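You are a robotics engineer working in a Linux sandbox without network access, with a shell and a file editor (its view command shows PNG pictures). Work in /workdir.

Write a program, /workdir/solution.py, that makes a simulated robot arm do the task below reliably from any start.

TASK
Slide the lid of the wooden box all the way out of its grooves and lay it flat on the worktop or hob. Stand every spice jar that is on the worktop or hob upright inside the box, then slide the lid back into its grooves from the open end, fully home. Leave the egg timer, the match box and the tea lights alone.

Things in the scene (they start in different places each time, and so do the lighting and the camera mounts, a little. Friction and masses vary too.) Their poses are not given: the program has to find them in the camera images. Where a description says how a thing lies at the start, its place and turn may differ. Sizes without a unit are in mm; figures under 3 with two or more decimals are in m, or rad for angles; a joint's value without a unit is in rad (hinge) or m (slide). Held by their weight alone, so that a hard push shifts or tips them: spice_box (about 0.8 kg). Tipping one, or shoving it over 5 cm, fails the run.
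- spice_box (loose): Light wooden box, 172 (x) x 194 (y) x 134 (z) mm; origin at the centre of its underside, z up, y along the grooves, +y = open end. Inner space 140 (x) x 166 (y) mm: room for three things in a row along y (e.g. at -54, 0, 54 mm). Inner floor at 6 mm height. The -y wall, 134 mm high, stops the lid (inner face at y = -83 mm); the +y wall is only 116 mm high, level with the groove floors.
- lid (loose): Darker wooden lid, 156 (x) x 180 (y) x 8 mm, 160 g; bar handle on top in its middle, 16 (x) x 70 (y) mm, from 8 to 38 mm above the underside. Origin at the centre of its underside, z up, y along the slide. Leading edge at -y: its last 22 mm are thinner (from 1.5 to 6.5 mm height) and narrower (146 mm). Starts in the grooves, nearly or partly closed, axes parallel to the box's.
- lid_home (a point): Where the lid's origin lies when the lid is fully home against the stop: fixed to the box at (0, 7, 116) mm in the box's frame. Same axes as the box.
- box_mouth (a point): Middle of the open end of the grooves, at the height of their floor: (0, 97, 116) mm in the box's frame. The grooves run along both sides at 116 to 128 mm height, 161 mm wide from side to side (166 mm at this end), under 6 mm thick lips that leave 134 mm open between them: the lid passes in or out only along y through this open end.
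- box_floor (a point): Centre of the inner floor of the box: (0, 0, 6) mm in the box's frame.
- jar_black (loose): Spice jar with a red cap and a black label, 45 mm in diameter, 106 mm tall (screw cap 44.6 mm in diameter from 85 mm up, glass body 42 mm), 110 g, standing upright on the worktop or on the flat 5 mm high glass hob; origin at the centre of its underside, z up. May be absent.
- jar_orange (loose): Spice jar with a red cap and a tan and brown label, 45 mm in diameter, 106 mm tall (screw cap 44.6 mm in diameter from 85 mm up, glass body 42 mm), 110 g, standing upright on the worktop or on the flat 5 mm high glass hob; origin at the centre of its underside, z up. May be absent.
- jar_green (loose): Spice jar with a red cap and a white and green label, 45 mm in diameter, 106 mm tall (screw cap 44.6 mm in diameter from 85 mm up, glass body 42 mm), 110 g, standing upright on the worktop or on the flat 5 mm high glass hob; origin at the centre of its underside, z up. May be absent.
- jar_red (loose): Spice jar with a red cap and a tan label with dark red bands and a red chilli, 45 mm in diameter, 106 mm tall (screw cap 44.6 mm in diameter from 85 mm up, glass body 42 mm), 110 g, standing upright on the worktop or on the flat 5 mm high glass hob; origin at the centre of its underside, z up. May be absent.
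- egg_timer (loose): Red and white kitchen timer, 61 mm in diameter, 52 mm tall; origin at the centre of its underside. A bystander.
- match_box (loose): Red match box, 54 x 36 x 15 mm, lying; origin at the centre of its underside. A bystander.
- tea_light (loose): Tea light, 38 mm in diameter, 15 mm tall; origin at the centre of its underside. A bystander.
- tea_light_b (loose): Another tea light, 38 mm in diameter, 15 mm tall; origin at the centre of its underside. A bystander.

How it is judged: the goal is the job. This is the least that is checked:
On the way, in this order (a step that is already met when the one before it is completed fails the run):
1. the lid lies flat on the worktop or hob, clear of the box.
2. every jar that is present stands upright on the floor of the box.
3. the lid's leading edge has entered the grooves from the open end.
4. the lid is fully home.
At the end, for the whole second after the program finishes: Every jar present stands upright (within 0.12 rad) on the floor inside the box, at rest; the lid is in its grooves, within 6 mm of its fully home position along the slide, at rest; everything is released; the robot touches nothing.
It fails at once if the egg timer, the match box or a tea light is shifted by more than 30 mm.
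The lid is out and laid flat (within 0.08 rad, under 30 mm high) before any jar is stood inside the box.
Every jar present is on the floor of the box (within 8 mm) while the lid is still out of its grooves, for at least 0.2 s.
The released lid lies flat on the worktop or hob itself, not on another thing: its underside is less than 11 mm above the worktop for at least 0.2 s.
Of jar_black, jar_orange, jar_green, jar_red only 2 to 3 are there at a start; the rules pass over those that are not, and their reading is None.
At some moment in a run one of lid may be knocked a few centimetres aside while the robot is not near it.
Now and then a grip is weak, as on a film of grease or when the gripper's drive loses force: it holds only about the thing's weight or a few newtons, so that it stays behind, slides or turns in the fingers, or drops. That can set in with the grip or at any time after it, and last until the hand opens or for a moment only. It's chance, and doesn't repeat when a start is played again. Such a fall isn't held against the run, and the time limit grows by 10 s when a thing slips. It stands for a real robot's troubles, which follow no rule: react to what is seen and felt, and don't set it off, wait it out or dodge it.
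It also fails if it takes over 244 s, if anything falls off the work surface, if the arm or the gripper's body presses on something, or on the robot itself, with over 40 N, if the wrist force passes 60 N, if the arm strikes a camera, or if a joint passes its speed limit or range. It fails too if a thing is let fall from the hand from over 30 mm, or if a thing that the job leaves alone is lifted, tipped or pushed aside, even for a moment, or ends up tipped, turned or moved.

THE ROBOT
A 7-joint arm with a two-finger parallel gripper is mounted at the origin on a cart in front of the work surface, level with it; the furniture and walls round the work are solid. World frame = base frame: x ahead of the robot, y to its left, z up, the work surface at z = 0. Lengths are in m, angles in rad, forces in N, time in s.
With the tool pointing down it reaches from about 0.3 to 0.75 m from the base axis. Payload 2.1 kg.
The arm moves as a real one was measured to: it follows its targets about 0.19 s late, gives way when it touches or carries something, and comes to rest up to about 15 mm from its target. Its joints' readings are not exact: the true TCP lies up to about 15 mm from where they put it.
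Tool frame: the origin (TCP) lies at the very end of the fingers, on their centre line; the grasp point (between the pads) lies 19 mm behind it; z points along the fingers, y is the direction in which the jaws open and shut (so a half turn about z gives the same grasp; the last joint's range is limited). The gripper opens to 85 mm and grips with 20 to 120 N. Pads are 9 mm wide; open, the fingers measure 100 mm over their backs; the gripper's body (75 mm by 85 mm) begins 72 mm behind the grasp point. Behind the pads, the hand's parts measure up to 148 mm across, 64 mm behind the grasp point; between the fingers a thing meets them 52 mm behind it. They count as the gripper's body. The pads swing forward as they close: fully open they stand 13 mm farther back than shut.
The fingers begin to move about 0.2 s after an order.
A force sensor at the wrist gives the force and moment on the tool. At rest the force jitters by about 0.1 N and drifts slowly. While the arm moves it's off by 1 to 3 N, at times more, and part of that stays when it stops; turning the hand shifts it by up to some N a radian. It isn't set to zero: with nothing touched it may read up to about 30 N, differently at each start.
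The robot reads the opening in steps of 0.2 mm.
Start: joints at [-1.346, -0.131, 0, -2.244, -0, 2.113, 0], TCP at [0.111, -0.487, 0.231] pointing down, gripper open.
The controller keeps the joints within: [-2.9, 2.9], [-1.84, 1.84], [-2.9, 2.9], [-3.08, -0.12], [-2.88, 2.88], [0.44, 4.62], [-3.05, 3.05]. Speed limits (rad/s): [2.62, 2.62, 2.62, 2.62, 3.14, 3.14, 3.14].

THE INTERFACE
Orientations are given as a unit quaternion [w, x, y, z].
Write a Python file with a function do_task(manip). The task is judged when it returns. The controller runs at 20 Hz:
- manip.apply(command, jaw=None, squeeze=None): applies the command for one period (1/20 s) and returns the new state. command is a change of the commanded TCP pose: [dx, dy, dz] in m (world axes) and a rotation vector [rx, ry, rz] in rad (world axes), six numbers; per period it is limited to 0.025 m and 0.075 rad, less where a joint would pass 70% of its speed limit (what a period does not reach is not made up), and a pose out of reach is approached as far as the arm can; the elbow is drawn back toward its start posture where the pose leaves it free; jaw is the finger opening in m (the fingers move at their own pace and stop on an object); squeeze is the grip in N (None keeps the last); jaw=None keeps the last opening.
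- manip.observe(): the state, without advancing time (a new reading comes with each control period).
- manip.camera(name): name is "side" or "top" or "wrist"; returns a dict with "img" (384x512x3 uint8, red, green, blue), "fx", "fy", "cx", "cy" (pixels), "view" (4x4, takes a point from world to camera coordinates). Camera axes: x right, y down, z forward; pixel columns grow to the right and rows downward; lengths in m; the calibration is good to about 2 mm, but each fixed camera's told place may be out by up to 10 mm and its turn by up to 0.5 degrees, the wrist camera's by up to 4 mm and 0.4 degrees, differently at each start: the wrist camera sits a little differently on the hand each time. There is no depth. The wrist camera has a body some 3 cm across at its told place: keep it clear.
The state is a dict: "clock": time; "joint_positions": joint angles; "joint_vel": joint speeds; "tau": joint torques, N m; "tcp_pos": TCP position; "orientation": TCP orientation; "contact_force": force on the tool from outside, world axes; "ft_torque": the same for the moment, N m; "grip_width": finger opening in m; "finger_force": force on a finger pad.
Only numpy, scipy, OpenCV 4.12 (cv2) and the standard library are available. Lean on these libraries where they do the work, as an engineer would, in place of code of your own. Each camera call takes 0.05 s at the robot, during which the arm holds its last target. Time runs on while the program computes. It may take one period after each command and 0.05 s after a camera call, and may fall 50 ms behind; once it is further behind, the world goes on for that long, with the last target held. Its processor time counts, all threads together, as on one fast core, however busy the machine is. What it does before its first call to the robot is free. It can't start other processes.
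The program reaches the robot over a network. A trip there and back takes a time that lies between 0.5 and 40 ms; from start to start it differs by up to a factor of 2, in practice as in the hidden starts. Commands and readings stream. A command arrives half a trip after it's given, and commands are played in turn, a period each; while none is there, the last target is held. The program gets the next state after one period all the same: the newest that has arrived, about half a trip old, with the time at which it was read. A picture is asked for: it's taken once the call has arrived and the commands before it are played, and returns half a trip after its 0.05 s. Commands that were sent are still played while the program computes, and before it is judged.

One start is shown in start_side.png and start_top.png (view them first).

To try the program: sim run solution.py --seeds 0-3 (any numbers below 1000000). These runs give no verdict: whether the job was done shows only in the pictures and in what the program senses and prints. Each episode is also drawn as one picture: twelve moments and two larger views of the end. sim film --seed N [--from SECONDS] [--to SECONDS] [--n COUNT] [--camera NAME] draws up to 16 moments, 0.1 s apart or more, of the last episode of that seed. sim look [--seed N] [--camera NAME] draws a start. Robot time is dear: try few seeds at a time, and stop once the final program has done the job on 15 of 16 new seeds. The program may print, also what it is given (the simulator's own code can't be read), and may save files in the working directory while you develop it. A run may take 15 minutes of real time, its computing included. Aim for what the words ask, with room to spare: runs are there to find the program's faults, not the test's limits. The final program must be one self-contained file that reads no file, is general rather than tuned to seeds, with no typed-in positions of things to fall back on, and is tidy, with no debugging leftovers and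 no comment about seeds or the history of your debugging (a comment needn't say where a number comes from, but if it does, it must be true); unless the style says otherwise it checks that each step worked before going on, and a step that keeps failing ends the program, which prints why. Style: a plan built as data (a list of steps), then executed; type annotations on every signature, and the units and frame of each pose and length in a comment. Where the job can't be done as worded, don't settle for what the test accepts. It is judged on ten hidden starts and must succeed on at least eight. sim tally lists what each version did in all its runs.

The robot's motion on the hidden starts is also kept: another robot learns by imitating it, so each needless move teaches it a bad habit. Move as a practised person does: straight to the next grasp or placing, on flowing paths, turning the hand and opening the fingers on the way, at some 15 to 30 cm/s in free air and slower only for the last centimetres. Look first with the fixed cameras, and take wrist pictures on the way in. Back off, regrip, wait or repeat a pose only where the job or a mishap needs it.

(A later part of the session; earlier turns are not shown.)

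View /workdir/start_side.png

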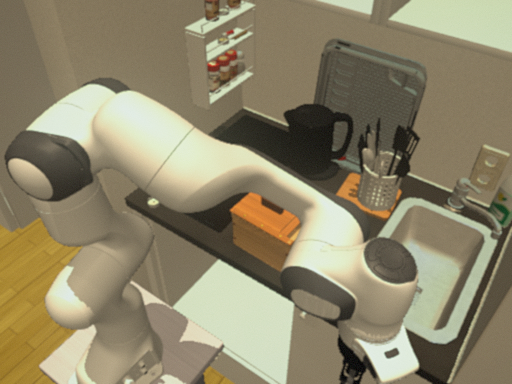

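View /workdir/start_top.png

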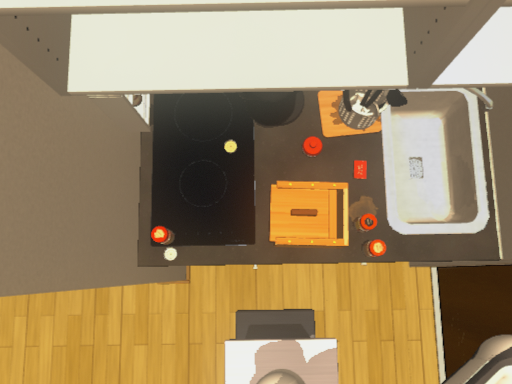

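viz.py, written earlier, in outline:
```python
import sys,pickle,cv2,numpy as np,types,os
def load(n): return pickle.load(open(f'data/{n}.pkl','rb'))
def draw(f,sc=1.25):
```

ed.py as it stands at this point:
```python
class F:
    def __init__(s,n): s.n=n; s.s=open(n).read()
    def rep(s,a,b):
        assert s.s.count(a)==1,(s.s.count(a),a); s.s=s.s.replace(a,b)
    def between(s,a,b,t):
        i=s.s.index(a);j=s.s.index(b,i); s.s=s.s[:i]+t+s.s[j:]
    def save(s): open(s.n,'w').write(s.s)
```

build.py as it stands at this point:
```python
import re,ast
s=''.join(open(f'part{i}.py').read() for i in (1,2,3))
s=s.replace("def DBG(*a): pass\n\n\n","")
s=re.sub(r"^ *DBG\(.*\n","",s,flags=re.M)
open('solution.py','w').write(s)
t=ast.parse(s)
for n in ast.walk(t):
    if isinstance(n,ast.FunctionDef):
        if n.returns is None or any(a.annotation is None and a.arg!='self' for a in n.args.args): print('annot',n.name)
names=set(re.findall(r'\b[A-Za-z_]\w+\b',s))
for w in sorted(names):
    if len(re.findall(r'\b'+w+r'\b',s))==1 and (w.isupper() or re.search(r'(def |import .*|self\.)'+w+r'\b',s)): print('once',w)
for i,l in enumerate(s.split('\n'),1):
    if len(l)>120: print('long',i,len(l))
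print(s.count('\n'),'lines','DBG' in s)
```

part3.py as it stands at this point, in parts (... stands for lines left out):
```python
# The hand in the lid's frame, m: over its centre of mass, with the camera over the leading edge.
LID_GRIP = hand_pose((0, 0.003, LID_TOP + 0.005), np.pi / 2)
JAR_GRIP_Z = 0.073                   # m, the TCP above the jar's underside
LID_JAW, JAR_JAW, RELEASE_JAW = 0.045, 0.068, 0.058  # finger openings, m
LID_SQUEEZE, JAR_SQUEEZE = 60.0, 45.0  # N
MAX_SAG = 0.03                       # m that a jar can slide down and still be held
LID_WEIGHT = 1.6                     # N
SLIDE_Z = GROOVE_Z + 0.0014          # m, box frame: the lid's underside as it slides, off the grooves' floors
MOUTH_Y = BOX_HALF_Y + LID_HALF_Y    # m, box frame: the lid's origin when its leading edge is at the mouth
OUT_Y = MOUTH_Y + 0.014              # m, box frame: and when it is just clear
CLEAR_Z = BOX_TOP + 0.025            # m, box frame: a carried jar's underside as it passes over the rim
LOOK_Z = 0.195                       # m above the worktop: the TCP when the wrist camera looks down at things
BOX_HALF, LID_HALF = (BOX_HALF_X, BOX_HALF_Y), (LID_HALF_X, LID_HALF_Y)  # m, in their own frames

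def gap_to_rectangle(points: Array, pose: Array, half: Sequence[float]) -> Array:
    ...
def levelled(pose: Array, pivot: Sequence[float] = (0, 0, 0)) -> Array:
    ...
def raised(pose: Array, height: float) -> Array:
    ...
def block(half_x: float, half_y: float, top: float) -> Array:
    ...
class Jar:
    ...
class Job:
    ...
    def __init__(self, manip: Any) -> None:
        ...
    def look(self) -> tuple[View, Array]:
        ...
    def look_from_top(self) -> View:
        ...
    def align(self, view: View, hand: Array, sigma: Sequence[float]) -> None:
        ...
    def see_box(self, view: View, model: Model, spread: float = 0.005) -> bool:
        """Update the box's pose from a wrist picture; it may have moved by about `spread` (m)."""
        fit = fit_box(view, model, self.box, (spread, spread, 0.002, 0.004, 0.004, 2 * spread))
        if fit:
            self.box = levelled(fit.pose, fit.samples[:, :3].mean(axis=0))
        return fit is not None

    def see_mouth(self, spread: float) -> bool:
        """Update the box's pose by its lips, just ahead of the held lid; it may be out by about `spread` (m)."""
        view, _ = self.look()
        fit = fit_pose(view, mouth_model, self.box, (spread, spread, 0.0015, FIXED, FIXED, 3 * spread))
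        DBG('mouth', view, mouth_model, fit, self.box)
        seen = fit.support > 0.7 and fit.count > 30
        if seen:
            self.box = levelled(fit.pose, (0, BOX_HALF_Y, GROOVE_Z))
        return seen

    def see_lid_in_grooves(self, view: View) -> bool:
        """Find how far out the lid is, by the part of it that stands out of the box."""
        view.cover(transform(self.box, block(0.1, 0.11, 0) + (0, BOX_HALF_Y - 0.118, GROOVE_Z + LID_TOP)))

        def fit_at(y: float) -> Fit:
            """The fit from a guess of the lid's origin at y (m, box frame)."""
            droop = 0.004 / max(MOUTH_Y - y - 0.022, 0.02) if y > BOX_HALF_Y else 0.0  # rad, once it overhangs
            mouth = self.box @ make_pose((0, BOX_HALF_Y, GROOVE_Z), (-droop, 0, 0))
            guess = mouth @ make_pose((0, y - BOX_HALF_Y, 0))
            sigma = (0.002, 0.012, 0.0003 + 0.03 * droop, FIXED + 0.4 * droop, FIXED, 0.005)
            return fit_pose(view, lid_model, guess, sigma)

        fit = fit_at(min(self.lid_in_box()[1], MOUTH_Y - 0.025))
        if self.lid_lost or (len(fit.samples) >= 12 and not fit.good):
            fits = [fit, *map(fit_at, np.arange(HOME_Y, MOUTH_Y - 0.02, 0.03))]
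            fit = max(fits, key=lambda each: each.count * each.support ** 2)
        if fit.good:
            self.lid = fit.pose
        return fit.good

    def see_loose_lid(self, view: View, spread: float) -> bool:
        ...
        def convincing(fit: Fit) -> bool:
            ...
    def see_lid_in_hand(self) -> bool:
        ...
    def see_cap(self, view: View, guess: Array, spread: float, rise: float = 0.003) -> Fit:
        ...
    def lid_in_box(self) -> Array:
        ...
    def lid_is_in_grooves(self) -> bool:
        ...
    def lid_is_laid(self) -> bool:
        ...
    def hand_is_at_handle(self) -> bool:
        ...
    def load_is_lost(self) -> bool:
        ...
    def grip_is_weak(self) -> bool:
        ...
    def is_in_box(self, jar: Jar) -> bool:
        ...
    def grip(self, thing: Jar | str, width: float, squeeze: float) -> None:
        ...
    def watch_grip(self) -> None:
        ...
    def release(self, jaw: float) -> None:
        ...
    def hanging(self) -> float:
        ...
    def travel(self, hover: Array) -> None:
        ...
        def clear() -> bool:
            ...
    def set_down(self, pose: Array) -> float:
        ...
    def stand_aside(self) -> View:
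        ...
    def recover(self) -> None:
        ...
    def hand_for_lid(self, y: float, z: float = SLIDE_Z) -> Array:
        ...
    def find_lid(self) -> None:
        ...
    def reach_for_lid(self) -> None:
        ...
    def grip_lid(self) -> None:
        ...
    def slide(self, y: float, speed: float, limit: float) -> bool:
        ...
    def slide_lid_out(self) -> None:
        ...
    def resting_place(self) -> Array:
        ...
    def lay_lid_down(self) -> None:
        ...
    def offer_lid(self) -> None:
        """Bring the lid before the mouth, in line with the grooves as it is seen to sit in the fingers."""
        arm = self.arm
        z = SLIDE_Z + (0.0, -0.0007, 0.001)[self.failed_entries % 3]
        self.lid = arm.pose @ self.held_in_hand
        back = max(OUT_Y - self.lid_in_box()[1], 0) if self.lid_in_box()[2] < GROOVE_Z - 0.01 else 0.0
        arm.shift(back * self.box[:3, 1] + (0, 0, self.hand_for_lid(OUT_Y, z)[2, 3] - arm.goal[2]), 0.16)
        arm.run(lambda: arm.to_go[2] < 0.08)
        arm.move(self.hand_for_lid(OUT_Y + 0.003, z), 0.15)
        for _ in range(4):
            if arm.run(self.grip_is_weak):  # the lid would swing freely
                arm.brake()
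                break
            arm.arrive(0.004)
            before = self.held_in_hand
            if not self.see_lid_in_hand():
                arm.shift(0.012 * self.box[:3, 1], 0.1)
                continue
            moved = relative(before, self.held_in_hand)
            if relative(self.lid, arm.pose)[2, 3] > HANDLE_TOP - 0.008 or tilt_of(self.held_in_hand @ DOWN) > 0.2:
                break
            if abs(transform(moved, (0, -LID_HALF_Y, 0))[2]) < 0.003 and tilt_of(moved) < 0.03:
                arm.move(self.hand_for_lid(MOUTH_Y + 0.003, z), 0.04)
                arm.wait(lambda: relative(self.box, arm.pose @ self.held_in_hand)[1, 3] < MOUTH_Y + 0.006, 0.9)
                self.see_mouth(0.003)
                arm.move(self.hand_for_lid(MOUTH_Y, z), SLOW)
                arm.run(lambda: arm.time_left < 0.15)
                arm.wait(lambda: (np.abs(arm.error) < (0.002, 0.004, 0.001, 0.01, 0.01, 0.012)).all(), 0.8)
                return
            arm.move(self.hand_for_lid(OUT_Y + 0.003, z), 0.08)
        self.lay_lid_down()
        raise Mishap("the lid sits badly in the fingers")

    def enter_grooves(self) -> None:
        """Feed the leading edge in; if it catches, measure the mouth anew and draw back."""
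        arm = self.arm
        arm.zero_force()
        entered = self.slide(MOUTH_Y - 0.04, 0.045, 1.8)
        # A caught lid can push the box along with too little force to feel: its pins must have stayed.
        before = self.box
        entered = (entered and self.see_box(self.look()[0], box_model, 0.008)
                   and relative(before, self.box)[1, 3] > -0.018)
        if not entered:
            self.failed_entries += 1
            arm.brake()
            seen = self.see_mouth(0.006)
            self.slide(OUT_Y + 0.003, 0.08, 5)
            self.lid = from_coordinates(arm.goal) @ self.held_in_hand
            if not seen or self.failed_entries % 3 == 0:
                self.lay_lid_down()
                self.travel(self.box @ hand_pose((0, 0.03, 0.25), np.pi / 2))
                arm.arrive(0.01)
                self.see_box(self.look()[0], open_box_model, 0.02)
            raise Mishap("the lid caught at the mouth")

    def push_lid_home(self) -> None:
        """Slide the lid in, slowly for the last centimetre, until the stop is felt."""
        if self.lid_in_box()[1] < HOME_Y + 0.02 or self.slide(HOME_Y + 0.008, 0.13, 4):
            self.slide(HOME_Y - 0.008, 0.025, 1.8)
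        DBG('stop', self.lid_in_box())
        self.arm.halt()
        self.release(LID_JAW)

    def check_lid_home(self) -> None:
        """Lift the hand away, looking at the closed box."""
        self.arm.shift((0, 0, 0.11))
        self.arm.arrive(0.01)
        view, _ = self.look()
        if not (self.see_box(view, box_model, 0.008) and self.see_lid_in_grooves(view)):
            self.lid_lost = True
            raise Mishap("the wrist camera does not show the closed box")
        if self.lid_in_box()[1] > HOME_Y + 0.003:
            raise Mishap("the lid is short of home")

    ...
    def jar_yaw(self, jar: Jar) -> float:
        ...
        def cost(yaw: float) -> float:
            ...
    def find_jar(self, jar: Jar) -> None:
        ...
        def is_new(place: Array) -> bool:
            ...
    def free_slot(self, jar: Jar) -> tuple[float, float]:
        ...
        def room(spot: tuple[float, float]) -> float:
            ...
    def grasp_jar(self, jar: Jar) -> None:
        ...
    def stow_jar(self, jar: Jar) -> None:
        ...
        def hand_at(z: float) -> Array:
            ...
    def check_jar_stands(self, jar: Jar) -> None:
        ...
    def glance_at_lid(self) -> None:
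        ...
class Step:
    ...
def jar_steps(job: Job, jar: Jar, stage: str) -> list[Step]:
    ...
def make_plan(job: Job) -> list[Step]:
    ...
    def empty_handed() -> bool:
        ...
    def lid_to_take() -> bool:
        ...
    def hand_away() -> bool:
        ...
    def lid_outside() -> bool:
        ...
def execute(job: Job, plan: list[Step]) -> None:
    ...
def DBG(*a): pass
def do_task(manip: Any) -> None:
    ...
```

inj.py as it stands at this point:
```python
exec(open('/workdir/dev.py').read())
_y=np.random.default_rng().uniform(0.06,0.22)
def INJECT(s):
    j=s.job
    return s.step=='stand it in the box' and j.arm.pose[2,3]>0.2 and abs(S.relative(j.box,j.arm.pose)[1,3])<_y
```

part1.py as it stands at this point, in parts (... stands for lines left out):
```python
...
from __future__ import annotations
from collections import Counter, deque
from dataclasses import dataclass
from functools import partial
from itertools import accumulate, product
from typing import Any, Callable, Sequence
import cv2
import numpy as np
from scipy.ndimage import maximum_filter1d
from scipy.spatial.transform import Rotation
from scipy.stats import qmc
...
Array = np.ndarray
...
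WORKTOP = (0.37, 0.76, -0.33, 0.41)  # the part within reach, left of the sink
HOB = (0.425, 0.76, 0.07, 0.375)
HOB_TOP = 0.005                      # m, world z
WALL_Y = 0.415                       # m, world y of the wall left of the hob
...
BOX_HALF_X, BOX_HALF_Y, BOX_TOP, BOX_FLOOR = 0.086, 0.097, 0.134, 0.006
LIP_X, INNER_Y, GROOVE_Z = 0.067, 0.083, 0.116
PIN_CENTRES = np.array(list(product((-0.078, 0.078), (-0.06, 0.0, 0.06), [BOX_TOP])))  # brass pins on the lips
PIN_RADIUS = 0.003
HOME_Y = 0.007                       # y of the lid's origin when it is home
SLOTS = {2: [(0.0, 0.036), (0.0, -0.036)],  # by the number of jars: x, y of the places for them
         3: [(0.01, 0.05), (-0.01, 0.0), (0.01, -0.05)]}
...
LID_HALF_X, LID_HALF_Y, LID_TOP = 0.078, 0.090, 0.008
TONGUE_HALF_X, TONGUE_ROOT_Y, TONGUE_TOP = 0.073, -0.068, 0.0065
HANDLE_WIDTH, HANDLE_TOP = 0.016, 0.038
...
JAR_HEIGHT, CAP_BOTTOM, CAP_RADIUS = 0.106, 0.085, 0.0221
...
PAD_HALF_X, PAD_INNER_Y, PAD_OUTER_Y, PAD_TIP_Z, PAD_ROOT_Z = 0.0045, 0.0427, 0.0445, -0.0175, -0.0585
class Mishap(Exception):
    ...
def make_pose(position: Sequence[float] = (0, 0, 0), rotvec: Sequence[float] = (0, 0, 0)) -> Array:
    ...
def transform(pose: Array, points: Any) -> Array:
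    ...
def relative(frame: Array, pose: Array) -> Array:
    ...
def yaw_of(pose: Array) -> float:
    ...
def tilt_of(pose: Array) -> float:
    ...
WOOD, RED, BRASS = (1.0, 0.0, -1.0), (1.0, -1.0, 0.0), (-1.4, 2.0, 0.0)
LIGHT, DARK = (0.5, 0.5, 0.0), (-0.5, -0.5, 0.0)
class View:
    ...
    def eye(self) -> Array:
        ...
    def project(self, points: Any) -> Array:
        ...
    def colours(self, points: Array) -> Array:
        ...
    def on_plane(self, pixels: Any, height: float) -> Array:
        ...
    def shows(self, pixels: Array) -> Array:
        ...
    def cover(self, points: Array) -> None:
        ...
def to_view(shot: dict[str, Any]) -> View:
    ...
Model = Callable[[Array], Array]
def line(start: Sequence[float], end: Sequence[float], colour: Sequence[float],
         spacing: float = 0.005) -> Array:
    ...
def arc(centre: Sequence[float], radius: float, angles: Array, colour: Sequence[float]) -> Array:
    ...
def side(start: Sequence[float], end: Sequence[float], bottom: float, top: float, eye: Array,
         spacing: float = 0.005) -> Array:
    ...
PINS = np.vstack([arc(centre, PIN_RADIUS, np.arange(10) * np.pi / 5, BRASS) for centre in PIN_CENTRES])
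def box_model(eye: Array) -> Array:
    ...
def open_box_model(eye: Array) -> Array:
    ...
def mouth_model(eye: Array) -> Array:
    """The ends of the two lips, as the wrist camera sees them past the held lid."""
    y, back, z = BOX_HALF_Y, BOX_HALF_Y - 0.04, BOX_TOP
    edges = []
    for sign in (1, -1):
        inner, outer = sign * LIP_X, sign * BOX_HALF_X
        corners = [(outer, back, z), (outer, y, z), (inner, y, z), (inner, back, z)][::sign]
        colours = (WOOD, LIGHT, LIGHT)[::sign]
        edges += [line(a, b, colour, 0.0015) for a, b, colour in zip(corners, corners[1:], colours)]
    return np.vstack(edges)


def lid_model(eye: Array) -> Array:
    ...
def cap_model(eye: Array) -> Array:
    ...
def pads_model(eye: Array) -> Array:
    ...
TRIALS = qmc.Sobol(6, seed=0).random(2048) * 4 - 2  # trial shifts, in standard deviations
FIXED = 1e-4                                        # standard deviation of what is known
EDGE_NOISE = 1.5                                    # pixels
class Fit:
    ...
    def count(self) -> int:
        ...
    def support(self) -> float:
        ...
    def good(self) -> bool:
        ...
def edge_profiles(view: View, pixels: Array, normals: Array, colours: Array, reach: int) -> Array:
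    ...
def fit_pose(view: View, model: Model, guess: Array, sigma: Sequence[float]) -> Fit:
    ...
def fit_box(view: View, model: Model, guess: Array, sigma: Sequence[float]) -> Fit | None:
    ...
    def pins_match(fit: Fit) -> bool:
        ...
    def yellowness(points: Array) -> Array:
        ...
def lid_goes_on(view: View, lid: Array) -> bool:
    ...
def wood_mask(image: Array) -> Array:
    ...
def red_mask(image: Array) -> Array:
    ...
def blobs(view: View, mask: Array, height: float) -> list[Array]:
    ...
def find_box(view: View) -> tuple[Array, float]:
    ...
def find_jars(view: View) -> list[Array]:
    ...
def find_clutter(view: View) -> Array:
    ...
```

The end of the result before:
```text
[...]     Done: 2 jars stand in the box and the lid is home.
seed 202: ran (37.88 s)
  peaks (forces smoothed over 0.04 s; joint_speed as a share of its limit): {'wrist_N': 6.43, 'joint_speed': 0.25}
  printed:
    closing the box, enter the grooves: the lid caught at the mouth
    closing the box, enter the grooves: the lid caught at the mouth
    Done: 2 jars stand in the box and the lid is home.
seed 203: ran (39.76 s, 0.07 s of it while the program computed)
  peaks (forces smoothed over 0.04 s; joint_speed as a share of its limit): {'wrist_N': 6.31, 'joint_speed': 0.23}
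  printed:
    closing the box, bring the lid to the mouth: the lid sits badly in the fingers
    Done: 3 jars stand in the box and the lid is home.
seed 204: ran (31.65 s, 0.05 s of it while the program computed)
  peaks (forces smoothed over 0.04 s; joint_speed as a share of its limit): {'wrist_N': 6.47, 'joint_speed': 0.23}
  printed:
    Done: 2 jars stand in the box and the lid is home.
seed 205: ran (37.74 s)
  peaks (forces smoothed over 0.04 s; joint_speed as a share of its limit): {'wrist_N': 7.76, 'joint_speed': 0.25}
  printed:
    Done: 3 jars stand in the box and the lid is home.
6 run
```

```bash
cd /workdir; sim film --seed 202 --from 26.5 --to 34.5 --n 16 --camera wrist; ls pics/*202*; grep drawn fin2.txt
```

```text
picture: /workdir/pics/part_2_202.png
pics/film_77_202.png
pics/part_2_202.png
seed 200 drawn, picture: /workdir/pics/film_77_200.png
seed 201 drawn, picture: /workdir/pics/film_77_201.png
seed 202 drawn, picture: /workdir/pics/film_77_202.png
seed 203 drawn, picture: /workdir/pics/film_77_203.png
seed 204 drawn, picture: /workdir/pics/film_77_204.png
seed 205 drawn, picture: /workdir/pics/film_77_205.png
```

View /workdir/pics/part_2_202.png

View /workdir/pics/film_77_202.png

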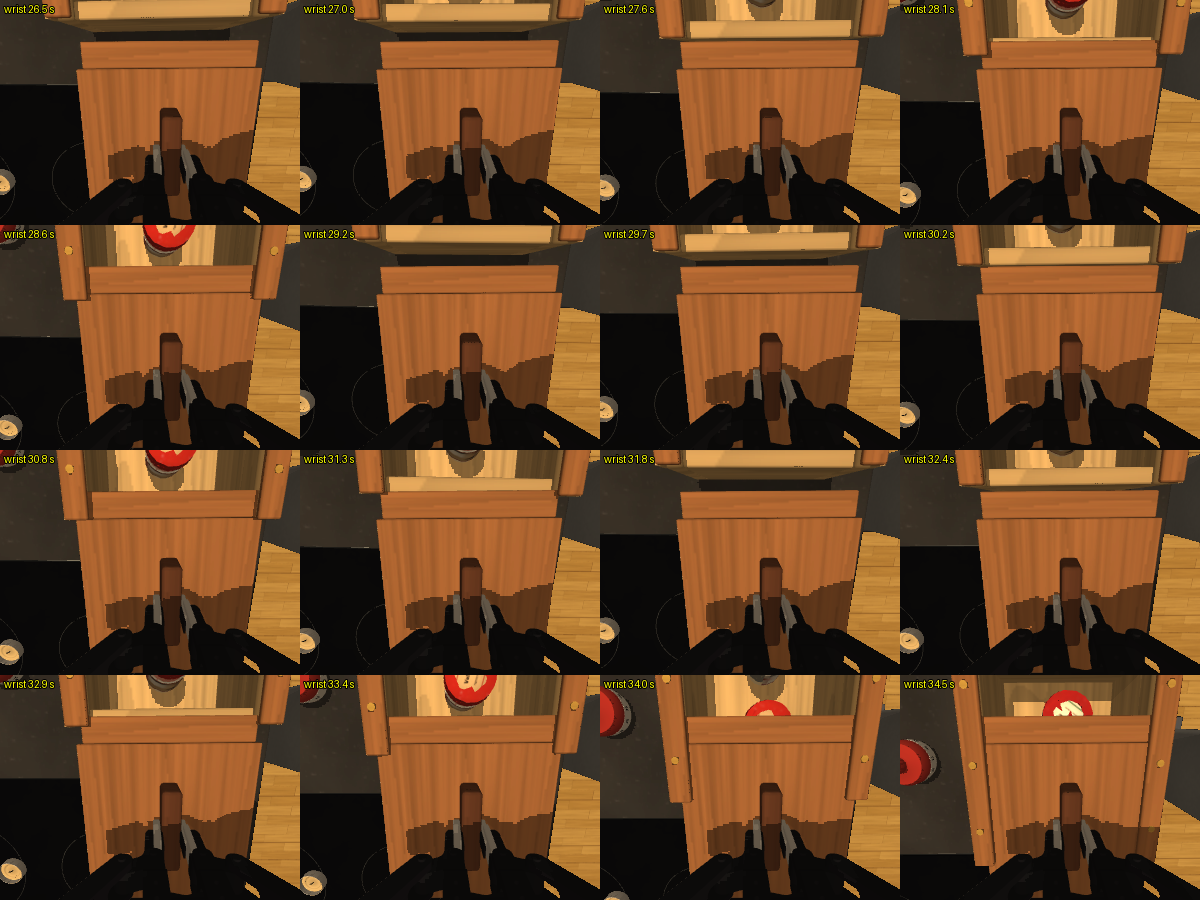

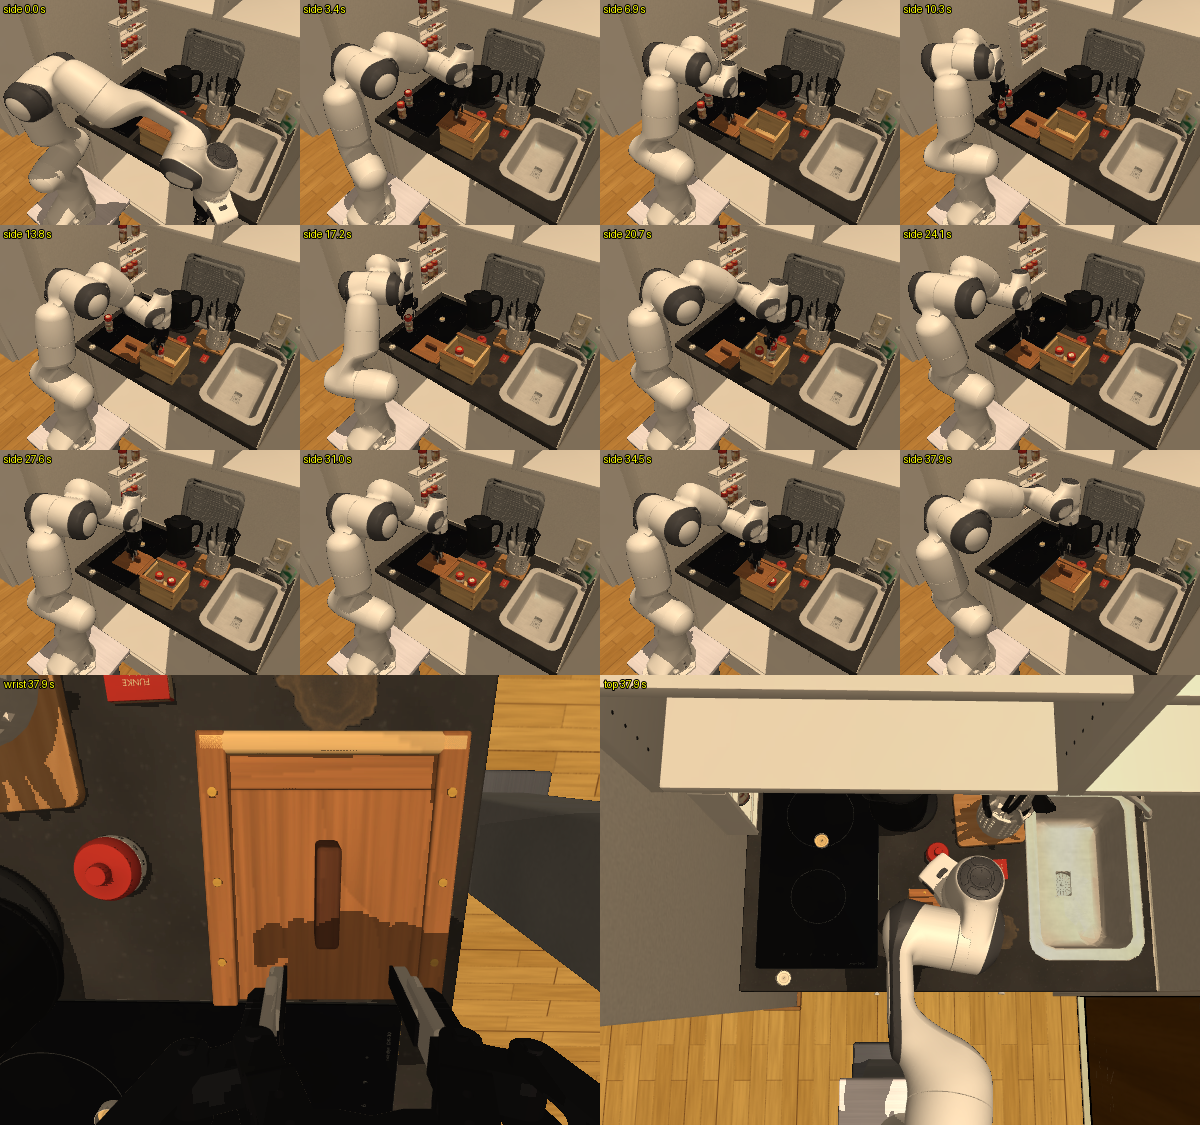

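```bash
cd /workdir; cat > mt.py <<'E'
import glob
from viz import *
rng=np.random.default_rng(0); tot=bad=miss=0; E=[]
for f in sorted(glob.glob('data/r_*.pkl'),key=os.path.getmtime)[-22:]:
    log,pics,fits,marks=pickle.load(open(f,'rb'))
    for k,(i,m) in enumerate(marks[:-1]):
        if m=='enter the grooves' and marks[k+1][1]=='push the lid home':
            t=log[marks[k+1][0]-1][0]['clock']
            F=min([x for x in fits if x[0]=='box'],key=lambda x:abs(x[1]-t))
            v=S.View(*F[2:6]); T=F[7]; sup=[]
            for _ in range(12):
                d=(rng.uniform(-.004,.004),rng.uniform(-.004,.014),0); a=rng.uniform(-.06,.06)
                g=T@S.make_pose((0,.097,0))@S.make_pose(d,(0,0,a))@S.make_pose((0,-.097,0))
                fit=S.fit_pose(v,S.mouth_model,g,(.004,.008,.0015,S.FIXED,S.FIXED,.03))
                r=S.relative(T,fit.pose); e=np.r_[S.transform(r,(0,.097,.116))-(0,.097,.116),S.yaw_of(r)]*1000
                tot+=1; ok=fit.support>.7 and fit.count>30; sup.append(round(fit.support,2))
                if not ok: miss+=1
                elif abs(e[:3]).max()>2 or abs(e[3])>12: bad+=1; print('bad',e,fit.support)
                else: E.append(e)
            print(f,min(sup),max(sup))
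print(tot,miss,bad,np.mean(E,0),np.std(E,0))
E
python3 mt.py
```

```text
data/r_9902094.pkl 0.82 0.91
data/r_9917137.pkl 0.91 0.94
data/r_81861.pkl 0.57 0.9
data/r_304694.pkl 0.77 0.91
bad [  0.5   1.7   0.3 -19.3] 0.8125
bad [  0.5   1.6   0.3 -19.5] 0.8125
bad [  0.5   1.6   0.3 -18.7] 0.7890625
data/r_1431504.pkl 0.41 0.94
data/r_1519053.pkl 0.8 0.84
data/r_1685845.pkl 0.86 0.95
bad [  0.3   0.8   0.3 -12.1] 0.859375
data/r_1692336.pkl 0.86 0.96
data/r_2146012.pkl 0.94 0.95
data/r_2244877.pkl 0.91 0.95
data/r_2370390.pkl 0.31 0.95
data/r_4775558.pkl 0.7 0.75
data/r_5325423.pkl 0.91 0.92
data/r_8067875.pkl 0.95 0.98
data/r_8099815.pkl 0.82 0.85
data/r_8212994.pkl 0.68 0.95
data/r_8227510.pkl 0.98 0.99
data/r_1392845.pkl 0.84 0.95
216 6 4 [-0.  -0.5  0.4  4.2] [0.1 0.3 0.1 3.2]
```

```bash
cd /workdir; python3 - <<'E'
from ed import F
f=F('part3.py')
f.rep("SLIDE_Z = GROOVE_Z + 0.0014          # m, box frame: the lid's underside as it slides, off the grooves' floors","SLIDE_Z = GROOVE_Z + 0.0017          # m, box frame: the lid's underside, about midway in the grooves' play")
f.rep("(0.0, -0.0007, 0.001)","(0.0, -0.0009, 0.0009)")
f.between("    def see_mouth(","        DBG('mouth'",'''    def see_mouth(self, view: View, spread: float) -> bool:
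        """Update the box's pose by the ends of its lips; it may be out by about `spread` (m) along the slide."""
        fit = fit_pose(view, mouth_model, self.box, (0.004, spread, 0.0015, FIXED, FIXED, 4 * spread))
''')
f.rep("self.see_mouth(0.003)","self.see_mouth(self.look()[0], 0.003)")
f.between("    def enter_grooves(","    def push_lid_home(",'''    def enter_grooves(self) -> None:
        """Feed the lid in until its full thickness is seen to be inside; if it catches, draw back."""
        arm = self.arm
        arm.zero_force()
        if not self.slide(MOUTH_Y - 0.04, 0.045, 1.8):
            arm.wait(lambda: False, 0.1)  # if it has only brushed an edge, it slips in meanwhile
        # A caught lid can push the box along with too little force to feel, so the box is measured anew.
        view, hand = self.look()
        seen = any([self.see_mouth(view, 0.008), self.see_box(view, box_model, 0.004)])
        self.lid = hand @ self.held_in_hand
        shoulders = [(x, TONGUE_ROOT_Y, 0) for x in (-LID_HALF_X, LID_HALF_X)]  # m, lid frame
        if seen and transform(relative(self.box, self.lid), shoulders)[:, 1].max() < BOX_HALF_Y - 0.003:
            return
        self.failed_entries += 1
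        arm.brake()
        self.slide(OUT_Y + 0.003, 0.08, 5)
        self.lid = from_coordinates(arm.goal) @ self.held_in_hand
        if not seen or self.failed_entries % 3 == 0:
            self.lay_lid_down()
            self.travel(self.box @ hand_pose((0, 0.03, 0.25), np.pi / 2))
            arm.arrive(0.01)
            self.see_box(self.look()[0], open_box_model, 0.02)
        raise Mishap("the lid caught at the mouth")

''')
f.save()
E
python3 build.py | tail -2
cat > inj2.py <<'E'
exec(open('/workdir/dev.py').read())
_o=S.Job.offer_lid; _z=S.SLIDE_Z
def offer(self):
    S.SLIDE_Z=_z+(OFF if self.failed_entries==0 else 0); print('OFFSET',S.SLIDE_Z-_z); _o(self); S.SLIDE_Z=_z
OFF=0.0022
S.Job.offer_lid=offer
E
sed 's/OFF=0.0022/OFF=-0.0019/' inj2.py > inj3.py
(sim run inj2.py --seeds 204; sim run inj3.py --seeds 103) > out.txt; sed -n '/lid to the mouth/,/END/p' out.txt | cut -c1-170
```

```text
once numpy
1377 lines False
    24.49 == bring the lid to the mouth
    OFFSET 0.0021999999999999936
    25.64    lid_in_hand [ 574.2  136.5  126.4   10.9  -11.6 -121.7] d [ 0.5 -0.3  0.7 13.3 -0.1  4.7] 1.0 93 [  3.6 204.2 122.1  11.6 -10.8   6.5]
    26.14    mouth [ 544.1  -63.6    4.3   -0.    -0.  -137.3] d [-0.7  1.9  0.  -0.  -0.  -9.1] 0.76 50
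    26.34 == enter the grooves
    27.44    mouth [ 541.4  -75.8    4.6    0.    -0.  -117. ] d [ -1.  -12.4   0.4   0.    0.   20.3] 0.59 76
    27.44    box [ 541.6  -66.7    4.4   -0.     0.1 -135.2] d [-2.1 -3.4  0.1 -0.   0.1  2.1] 0.4 16
    27.44 == push the lid home
    28.89    stop [ -1.9  13.2 120.6]
    29.24 == check that it is home
    30.15    box [ 550.3  -77.6    1.1   -0.6    0.  -167. ] d [ 10.1  -9.6  -3.3  -0.6  -0.  -31.8] 0.19 34
    closing the box, check that it is home: the wrist camera does not show the closed box
    30.15 == find the lid again
    30.5    box [ 553.4  -63.9    3.3   -1.2    0.  -157.6] d [ 11.3   4.4  -1.1  -1.2  -0.1 -22.4] 0.2 33
    30.5 == reach for the lid
    31.71 == grip the handle
    32.21 == push the lid home
    32.41    stop [  0.8   2.  115. ]
    32.76 == check that it is home
    33.66    box [ 557.8  -64.4    4.5   -1.3   -0.3 -170.9] d [ 15.7   4.5   0.1  -1.2  -0.4 -35.7] 0.23 38
    closing the box, check that it is home: the wrist camera does not show the closed box
    33.66 == find the lid again
    34.01    box [ 557.5  -65.     4.2   -1.1    0.4 -171.4] d [ 15.5   3.8  -0.2  -1.2   0.3 -36.3] 0.25 40
    34.01 == reach for the lid
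    35.22 == grip the handle
    35.72 == push the lid home
    35.92    stop [  1.1   1.5 115.1]
    36.27 == check that it is home
    37.17    box [ 557.8  -64.4    3.8   -1.4   -0.1 -171.4] d [ 15.7   4.5  -0.6  -1.3  -0.2 -36.2] 0.26 42
    closing the box, check that it is home: the wrist camera does not show the closed box
    37.17 == find the lid again
    37.52    box [ 557.9  -64.9    4.5   -1.2    0.1 -173.8] d [ 15.9   4.    0.1  -1.2  -0.  -38.6] 0.26 42
    37.52 == reach for the lid
    38.73 == grip the handle
    39.23 == push the lid home
    39.42    stop [  1.2   0.7 115.2]
    39.77 == check that it is home
    40.67    box [ 558.   -64.2    4.3   -1.1   -0.2 -168.6] d [ 15.9   4.6  -0.1  -1.1  -0.3 -33.4] 0.23 38
    closing the box, check that it is home: the wrist camera does not show the closed box
    40.67 == find the lid again
    41.02    box [ 557.8  -65.1    4.3   -1.2    0.2 -174.1] d [ 15.9   3.8  -0.1  -1.2   0.2 -38.9] 0.24 39
    41.02 == reach for the lid
    42.23 == grip the handle
    42.73 == push the lid home
    42.93    stop [  1.3   1.4 115.3]
    43.28 == check that it is home
    44.18    box [ 558.   -64.5    4.1   -1.1   -0.2 -170.5] d [ 16.    4.4  -0.3  -1.1  -0.2 -35.4] 0.24 39
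    closing the box, check that it is home: the wrist camera does not show the closed box
    Gave up: 'check that it is home' failed 5 times in closing the box: the wrist camera does not show the closed box.
    END 44.4833 r_5229515
    23.63 == bring the lid to the mouth
    OFFSET -0.001899999999999999
    24.74    lid_in_hand [513.  135.2 118.   -1.9 -11.   83.4] d [ 0.5  0.7 -2.4  2.  -0.2  3.6] 0.86 81 [  2.1 205.2 113.8  -2.4 -10.9  -0.5]
    25.24    mouth [528.3 -66.9   4.6  -0.    0.   83. ] d [ 0.5  2.5  0.4 -0.   0.  -1. ] 0.88 52
    25.54 == enter the grooves
    26.49    mouth [528.8 -70.5   4.1   0.   -0.   80.9] d [ 0.2 -3.6 -0.4  0.  -0.  -2.1] 0.93 117
    26.49    box [528.3 -70.3   3.9  -0.2  -0.5  74.8] d [-0.5  0.2 -0.2 -0.3 -0.5 -6.1] 1.0 35
    closing the box, enter the grooves: the lid caught at the mouth
    27.04 == bring the lid to the mouth
    OFFSET 0.0
    27.4    lid_in_hand [509.9 134.7 121.3   3.1   0.4  79.3] d [ 0.   0.1 -0.2 -1.8  0.  -0.6] 0.87 82 [ -2.9 205.8 117.4   3.1   0.3   4.5]
    28.0    mouth [528.3 -68.7   4.4  -0.    0.   74.5] d [ 0.2  1.6  0.5 -0.   0.  -0.2] 0.8 49
    28.7 == enter the grooves
    29.7    mouth [528.7 -70.7   4.2   0.   -0.   81.3] d [ 0.2 -2.  -0.2  0.  -0.   6.8] 0.95 121
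    29.7    box [528.3 -70.3   3.9  -0.1  -0.5  76.4] d [-0.4  0.4 -0.3 -0.1 -0.5 -4.9] 1.0 41
    29.7 == push the lid home
    31.45    stop [  0.3   4.4 117.9]
    31.8 == check that it is home
    32.7    box [526.7 -75.7   4.3   0.1  -0.7  70.2] d [-2.  -5.3  0.4  0.1 -0.7 -6.3] 0.95 173
    Done: 2 jars stand in the box and the lid is home.
    END 32.65 r_5970263
```

```bash
cd /workdir; python3 viz.py r_5229515 f 26 31 mouth box; python3 viz.py r_5229515 l 26.3 29.2 2
```

View /workdir/pics/v.png

```text
26.39 [ 568  125  137   -9    3 1424] e [-2  1 -1  4  1 -5] F [-0.3 -0.6  0.3] w 13.6 ff 59
26.49 [ 568  124  137   -9    3 1423] e [-1  3 -1  4  1 -6] F [-0.2  0.2  0.2] w 13.6 ff 59
26.59 [ 569  121  137  -10    2 1425] e [ 0  4  0  3  0 -4] F [ 0.1 -0.1  0.2] w 13.6 ff 59
26.69 [ 569  117  138  -12    2 1426] e [ 1  4  0  1  0 -3] F [-0.5 -0.4  0.4] w 13.6 ff 59
26.79 [ 568  112  138  -13    3 1427] e [ 1  4  0  0  1 -2] F [ 0.1  0.1 -0.3] w 13.6 ff 59
26.89 [ 567  108  138  -14    4 1428] e [ 1  4  0 -1  2 -1] F [-0.3  0.4  0.2] w 13.6 ff 59
26.99 [ 566  103  138  -15    5 1429] e [ 0  4  0 -2  3  0] F [-0.4  0.1 -0.3] w 13.6 ff 59
27.09 [ 565   99  139  -16    6 1428] e [ 0  4  1 -3  4 -1] F [-0.3  1.5 -0.1] w 13.6 ff 59
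27.19 [ 564   95  139  -16    8 1427] e [-1  5  1 -3  6 -2] F [-0.6  1.7  0.2] w 13.6 ff 59
27.29 [ 563   92  138  -17    9 1427] e [-2  6  1 -4  7 -2] F [-0.2  2.1 -0.5] w 13.6 ff 59
27.39 [ 561   89  138  -17   11 1426] e [-1 -3  0  0  2 -1] F [-0.4  0.2 -0.5] w 13.6 ff 59
27.54 [ 561   89  138  -17   11 1427] e [-1 -1  0  0  2  0] F [-0.3  0.7 -0.4] w 13.6 ff 59
27.64 [ 561   88  138  -17   11 1426] e [ 0  6  0 -1  2 -1] F [0.7 3.1 0.4] w 13.6 ff 59
27.74 [ 560   82  138  -18   13 1426] e [ 1 13  0 -2  3 -1] F [-0.9  3.4  0.6] w 13.6 ff 59
27.84 [ 558   71  138  -19   16 1426] e [ 1 15 -1 -3  7 -1] F [-1.1  3.3 -0.2] w 13.6 ff 59
27.94 [ 556   58  138  -20   20 1427] e [ 0 14 -1 -3 11  0] F [ 0.4  3.2 -1.1] w 13.6 ff 59
28.04 [ 553   43  138  -19   22 1427] e [ 0 12 -1 -3 13  0] F [-0.5  2.7 -0.8] w 13.6 ff 59
28.14 [ 552   28  138  -19   22 1427] e [-1 10 -1 -2 13  0] F [-1.1  1.4  0.8] w 13.6 ff 59
28.24 [ 550   14  138  -18   21 1427] e [-1  9  0 -1 12  0] F [-0.1  1.2 -0.6] w 13.6 ff 59
28.34 [ 548    1  138  -17   20 1427] e [-1  9  0 -1 11  0] F [-1.   2.2 -0.5] w 13.6 ff 59
28.44 [ 546  -12  138  -16   19 1428] e [-1  9  0  0  9  2] F [ 0.   2.6 -1.1] w 13.6 ff 59
28.54 [ 545  -24  138  -16   16 1431] e [ 0 10  0  1  7  4] F [ 0.6  2.  -0.4] w 13.6 ff 59
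28.64 [ 543  -36  139  -16   15 1432] e [0 9 0 1 6 6] F [ 0.1  1.  -1.5] w 13.6 ff 59
28.74 [ 542  -45  139  -16   14 1431] e [-1  5  0  1  5  4] F [ 0.5  0.7 -0.7] w 13.6 ff 59
28.84 [ 542  -50  139  -15   13 1430] e [-1  3  0  1  4  4] F [-0.4  1.7 -0.9] w 13.6 ff 59
28.94 [ 541  -52  139  -15   12 1431] e [ 0 -1  0  0  0  0] F [-0.1  2.2 -0.3] w 13.6 ff 59
29.04 [ 541  -53  139  -15   12 1431] e [ 0 -2  0  0 -1  1] F [ 0.3  1.4 -0.7] w 13.6 ff 59
29.14 [ 541  -53  139  -15   12 1431] e [ 0 -2  0  0 -1  1] F [ 0.1 -0.2  1.6] w 19.4 ff 0
```

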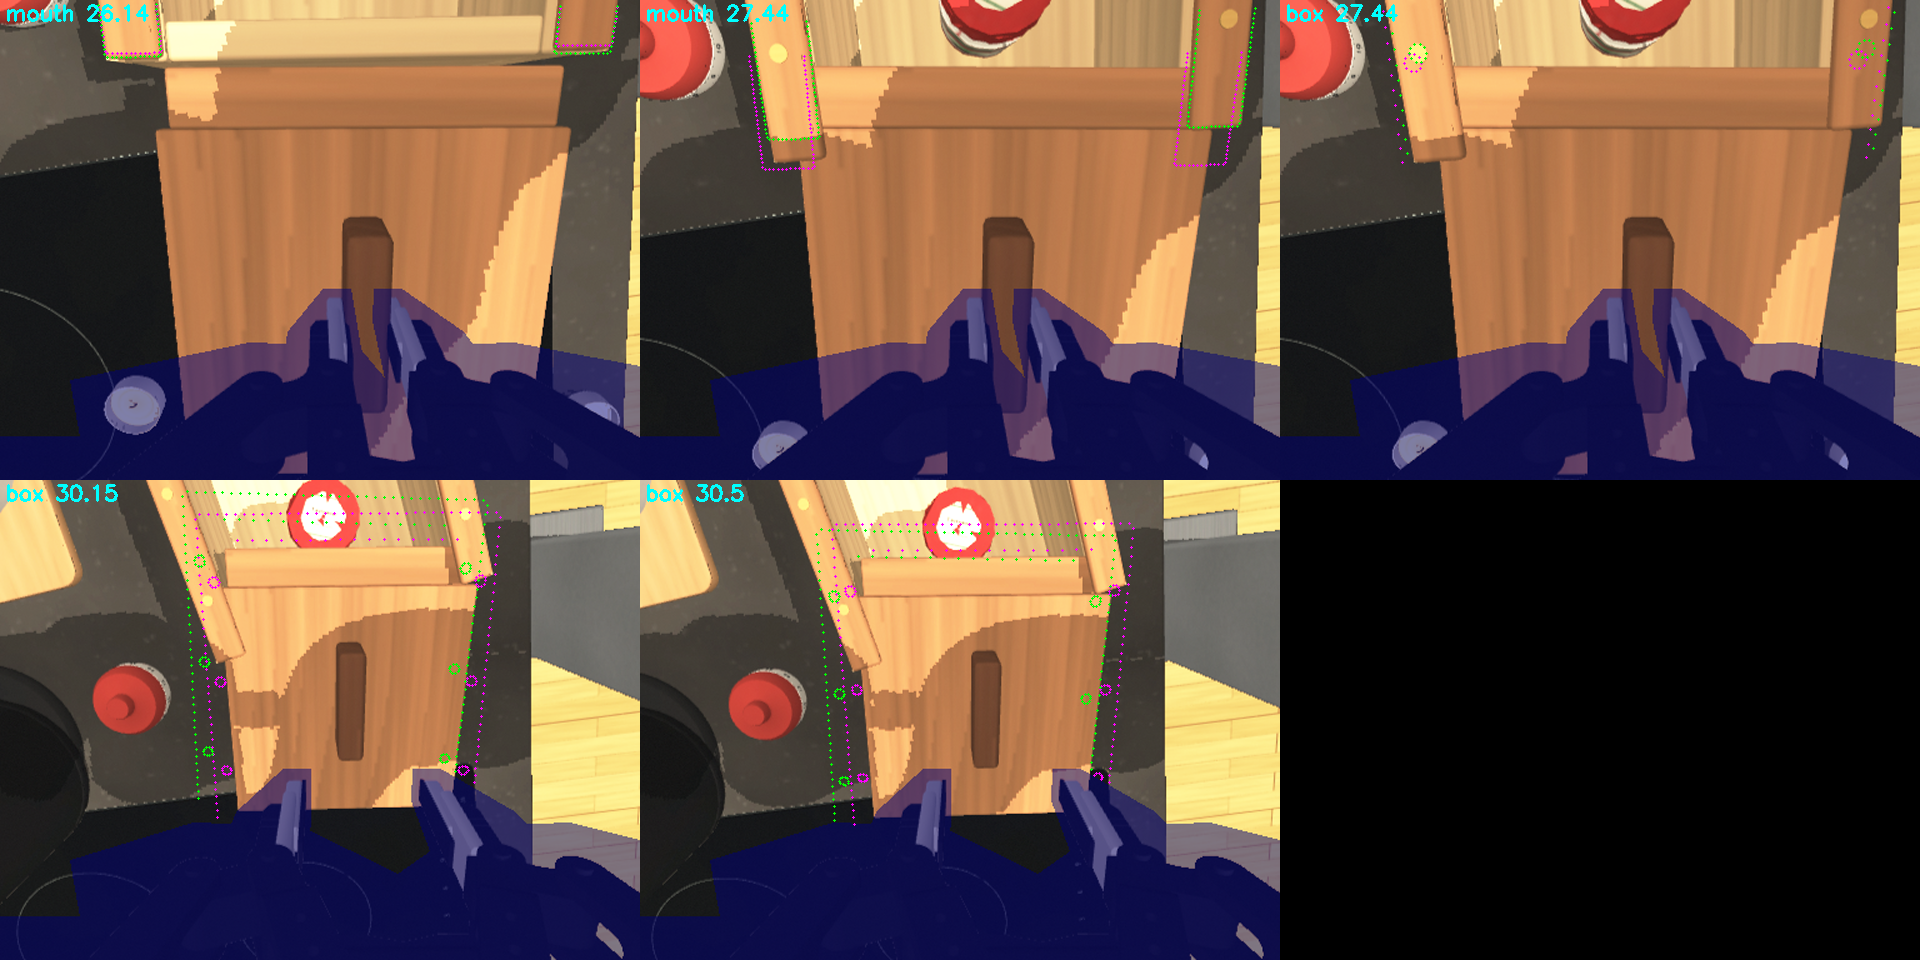

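```bash
cd /workdir; python3 - <<'E'
from ed import F
f=F('part1.py')
f.rep('''    """The ends of the two lips, as the wrist camera sees them past the held lid."""
    y, back, z = BOX_HALF_Y, BOX_HALF_Y - 0.04, BOX_TOP
    edges = []
''','''    """The ends of the two lips and their pins, as the wrist camera sees them past the held lid."""
    y, back, z = BOX_HALF_Y, BOX_HALF_Y - 0.04, BOX_TOP
    edges = [PINS]
''')
f.rep("line(a, b, colour, 0.0015) for a, b, colour in zip(corners, corners[1:], colours)]","line(a, b, colour, gap) for a, b, colour, gap in zip(corners, corners[1:], colours, gaps)]")
f.rep("        colours = (WOOD, LIGHT, LIGHT)[::sign]\n","        colours, gaps = (WOOD, LIGHT, LIGHT)[::sign], (0.002, 0.001, 0.002)\n")
f.save()
E
cat > mt.py <<'E'
import glob,time
from viz import *
rng=np.random.default_rng(0)
C=[];P=[];FF=[]
for f in sorted(glob.glob('data/r_*.pkl'),key=os.path.getmtime)[-24:]:
    log,pics,fits,marks=pickle.load(open(f,'rb'))
    P+=[x for x in fits if x[0]=='mouth' and S.View(*x[2:6]).project(S.transform(x[7],(0,.097,.134)))[1]<70]
    if '5229515' in f:
        F=[x for x in fits if x[0]=='mouth'][1]; v=S.View(*F[2:6])
        T=S.fit_pose(v,S.mouth_model,F[8]@S.make_pose((0,.097-.01,0),(0,0,.075))@S.make_pose((0,-.097,0)),(.002,.002,.0015,S.FIXED,S.FIXED,.01)); print('true',T.support,S.yaw_of(S.relative(F[8],T.pose)))
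        C.append((v,T.pose)); G=(v,F[8],T.pose); continue
    for k,(i,m) in enumerate(marks[:-1]):
        if m=='enter the grooves' and marks[k+1][1]=='push the lid home':
            t=log[marks[k+1][0]-1][0]['clock']
            F=min([x for x in fits if x[0]=='box'],key=lambda x:abs(x[1]-t)); C.append((S.View(*F[2:6]),F[7]))
            y=np.array([(l[0]['contact_force']-l[5])@F[7][:3,1] for l in log[i:marks[k+1][0]]]); a=((y[1:]+y[:-1])/2).max()
            y=np.array([(l[0]['contact_force']-l[5])@F[7][:3,1] for l in log[marks[k+1][0]:marks[k+1][0]+22]]); FF.append((a,((y[1:]+y[:-1])/2).max()))
print(np.array(FF).T)
def err(T,fit):
    r=S.relative(T,fit.pose); return np.r_[S.transform(r,(0,.097,.116))-(0,.097,.116),S.yaw_of(r)]*1000
def two(v,g,sg):
    fit=S.fit_pose(v,S.mouth_model,g,sg)
    return fit
def split(fit): 
    end=(np.abs(fit.samples[:,3])>.99)|(fit.samples[:,6:]==S.BRASS).all(axis=1)
    return min(fit.agree[end&(s*fit.samples[:,0]>0)].mean() for s in(1,-1))
for sg in [(.003,.008,.001,S.FIXED,S.FIXED,.05),(.002,.007,.0007,S.FIXED,S.FIXED,.05)]:
    R=[];t0=time.time()
    for v,T in C:
        for _ in range(12):
            a=rng.uniform(-.1,.1); d=(rng.uniform(-.003,.003),rng.uniform(-.003,.006)+abs(a)*.08,0)
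            g=T@S.make_pose((0,.097,0))@S.make_pose(d,(0,0,a))@S.make_pose((0,-.097,0))
            fit=two(v,g,sg); e=err(T,fit); R.append((abs(e[:3]).max()<2 and abs(e[3])<15,fit.support,split(fit)))
    R=np.array(R,float); ok=R[:,0]>0; print(sg,len(R),(time.time()-t0)/len(R),'bad',(~ok).sum(),'good min',np.sort(R[ok,1])[:5]*100,np.sort(R[ok,2])[:5]*100,'bad max',np.sort(R[~ok,1])[-5:]*100,np.sort(R[~ok,2])[-5:]*100)
    fit=two(G[0],G[1],sg); print('204',err(G[2],fit),fit.support,split(fit))
for x in P:
    fit=S.fit_pose(S.View(*x[2:6]),S.mouth_model,x[8],(.003,.003,.001,S.FIXED,S.FIXED,.01)); print(err(x[7],fit),round(fit.support,2),fit.count,round(split(fit),2))
E
python3 mt.py
```

```text
true 0.8161764705882353 0.06679013730049518
[[1.3 0.3 0.5 1.  0.9 0.5 0.3 0.6 0.4 1.3 0.7 1.3 0.5 0.7 0.8 0.5 0.7 0.3 0.4]
 [1.7 0.9 1.6 1.6 1.  1.3 1.8 1.3 1.6 1.  1.6 1.4 1.2 1.2 1.2 0.9 1.4 1.3 0.7]]
(0.003, 0.008, 0.001, 0.0001, 0.0001, 0.05) 240 0.010074608524640401 bad 3 good min [68.4 68.4 70.6 71.3 72.1] [25.  50.  53.6 53.6 53.6] bad max [52.9 61.8 73.5] [32.1 32.1 32.1]
204 [  1.   -4.    0.1 -49. ] 0.5441176470588235 0.35714285714285715
(0.002, 0.007, 0.0007, 0.0001, 0.0001, 0.05) 240 0.010040260354677836 bad 3 good min [69.9 71.3 72.8 72.8 72.8] [17.9 53.6 53.6 57.1 57.1] bad max [51.5 54.4 55.1] [32.1 32.1 35.7]
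204 [  1.  -4.  -0. -49.] 0.5588235294117647 0.35714285714285715
[ 0.   0.   0.  -0.1] 0.89 56 0.78
[ 0.   0.   0.  -0.3] 0.74 46 0.67
[-0.  -0.   0.1 -0.1] 0.81 50 0.72
[-0.  -0.   0.  -0.7] 0.95 59 0.89
[ 0.   0.  -0.1  0.2] 0.89 58 0.72
[-0.   0.  -0.   0.3] 0.74 50 0.61
[ 0.   0.  -0.1 -0.1] 0.84 53 0.72
[-0.  -0.  -0.1  0.2] 0.77 50 0.72
```

```bash
cd /workdir; python3 - <<'E'
from ed import F
f=F('part3.py')
f.between("    def see_mouth(","    def see_lid_in_grooves(",'''    def see_mouth(self, view: View, spread: float) -> bool:
        """Update the box's pose by the ends of both lips; it may be out by about `spread` (m) along the slide."""
        for turn in (0.0, 0.05, -0.05, 0.1, -0.1):  # rad: a lid that catches on one side swings the box
            mouth = self.box @ make_pose((0, BOX_HALF_Y - abs(turn) * LID_HALF_X, 0), (0, 0, turn))
            guess = mouth @ make_pose((0, -BOX_HALF_Y, 0))
            fit = fit_pose(view, mouth_model, guess, (0.003, spread, 0.001, FIXED, FIXED, 0.015))
            DBG('mouth', view, mouth_model, fit, guess)
            ends = [fit.agree[(fit.samples[:, 3] != 0) & (sign * fit.samples[:, 0] > 0)] for sign in (1, -1)]
            if fit.support > 0.65 and all(end.sum() > 0.45 * len(end) for end in ends):
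                self.box = fit.pose
                return True
        return False

''')
f.between("    def enter_grooves(","    def check_lid_home(",'''    def check_entry(self) -> None:
        """Measure the box anew, since a caught lid pushes it along with hardly any force.

        Unless the lid's full thickness is inside on both sides, draw it back.
        """
        arm = self.arm
        view, hand = self.look()
        seen = self.see_mouth(view, 0.007)
        self.lid = hand @ self.held_in_hand
        shoulders = [(x, TONGUE_ROOT_Y, 0) for x in (-LID_HALF_X, LID_HALF_X)]  # m, lid frame
        if seen and transform(relative(self.box, self.lid), shoulders)[:, 1].max() < BOX_HALF_Y - 0.003:
            return
        self.failed_entries += 1
        arm.brake()
        self.slide(OUT_Y + 0.003, 0.08, 5)
        self.lid = from_coordinates(arm.goal) @ self.held_in_hand
        if not seen or self.failed_entries % 3 == 0:
            self.lay_lid_down()
            self.travel(self.box @ hand_pose((0, 0.03, 0.25), np.pi / 2))
            arm.arrive(0.01)
            self.see_box(self.look()[0], open_box_model, 0.02)
        raise Mishap("the lid caught at the mouth")

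    def enter_grooves(self) -> None:
        """Feed the leading edge in slowly, stopping at the least resistance."""
        self.arm.zero_force()
        if not self.slide(MOUTH_Y - 0.038, 0.045, 1.5):
            self.arm.wait(lambda: False, 0.1)  # if it has only brushed an edge, it slips in meanwhile
        self.check_entry()

    def push_lid_home(self) -> None:
        """Slide the lid in, slowly for the last centimetre, until the stop is felt."""
        if self.lid_in_box()[1] < HOME_Y + 0.02 or self.slide(HOME_Y + 0.008, 0.13, 3):
            self.slide(HOME_Y - 0.008, 0.025, 1.8)
        elif self.lid_in_box()[1] > BOX_HALF_Y:  # the grooves would not carry it yet
            self.check_entry()
            raise Mishap("the lid is stiff in the grooves")
        DBG('stop', self.lid_in_box())
        self.arm.halt()
        self.release(LID_JAW)

''')
f.save()
E
python3 build.py | tail -2
python3 - <<'E'
s=open('/workdir/mt.py').read()
s=s[:s.index('def two')]+'''
def go(v,g,sp):
    j=S.Job.__new__(S.Job); j.box=g; ok=j.see_mouth(v,sp); return ok,S.Fit(j.box,None,None)
R=[];t0=time.time()
for v,T in C:
    for _ in range(25):
        a=rng.uniform(-.12,.12)*rng.integers(2); d=(rng.uniform(-.003,.003),rng.uniform(-.003,.01)+abs(a)*.08,0)
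        g=T@S.make_pose((0,.097,0))@S.make_pose(d,(0,0,a))@S.make_pose((0,-.097,0))
        ok,fit=go(v,g,.007); e=err(T,fit); R.append((ok,abs(e[:3]).max()<2 and abs(e[3])<15))
        if ok and not R[-1][1]: print(e)
R=np.array(R); print(len(R),(time.time()-t0)/len(R),'miss',(~R[:,0]).sum(),'wrong',(R[:,0]&~R[:,1]).sum())
ok,fit=go(G[0],G[1],.007); print(ok,err(G[2],fit))
for x in P: ok,fit=go(S.View(*x[2:6]),x[8],.003); print(ok,err(x[7],fit))
'''
open('/workdir/mt2.py','w').write(s)
E
python3 mt2.py
```

```text
once numpy
1390 lines False
true 0.8161764705882353 0.06679013730049518
[[1.3 0.3 0.5 1.  0.9 0.5 0.3 0.6 0.4 1.3 0.7 1.3 0.5 0.7 0.8 0.5 0.7 0.3 0.4]
 [1.7 0.9 1.6 1.6 1.  1.3 1.8 1.3 1.6 1.  1.6 1.4 1.2 1.2 1.2 0.9 1.4 1.3 0.7]]
500 0.015847588539123537 miss 0 wrong 0
True [ 0.   0.   0.  -1.2]
True [ 0.  0.  0. -0.]
True [ 0.  -0.   0.   0.1]
True [-0.  -0.   0.1 -0.8]
True [-0.   0.   0.  -0.9]
True [ 0.   0.  -0.1  0.2]
True [-0.   0.   0.  -0.5]
True [-0.   0.  -0.  -0.2]
True [-0.  -0.  -0.1  0.2]
```

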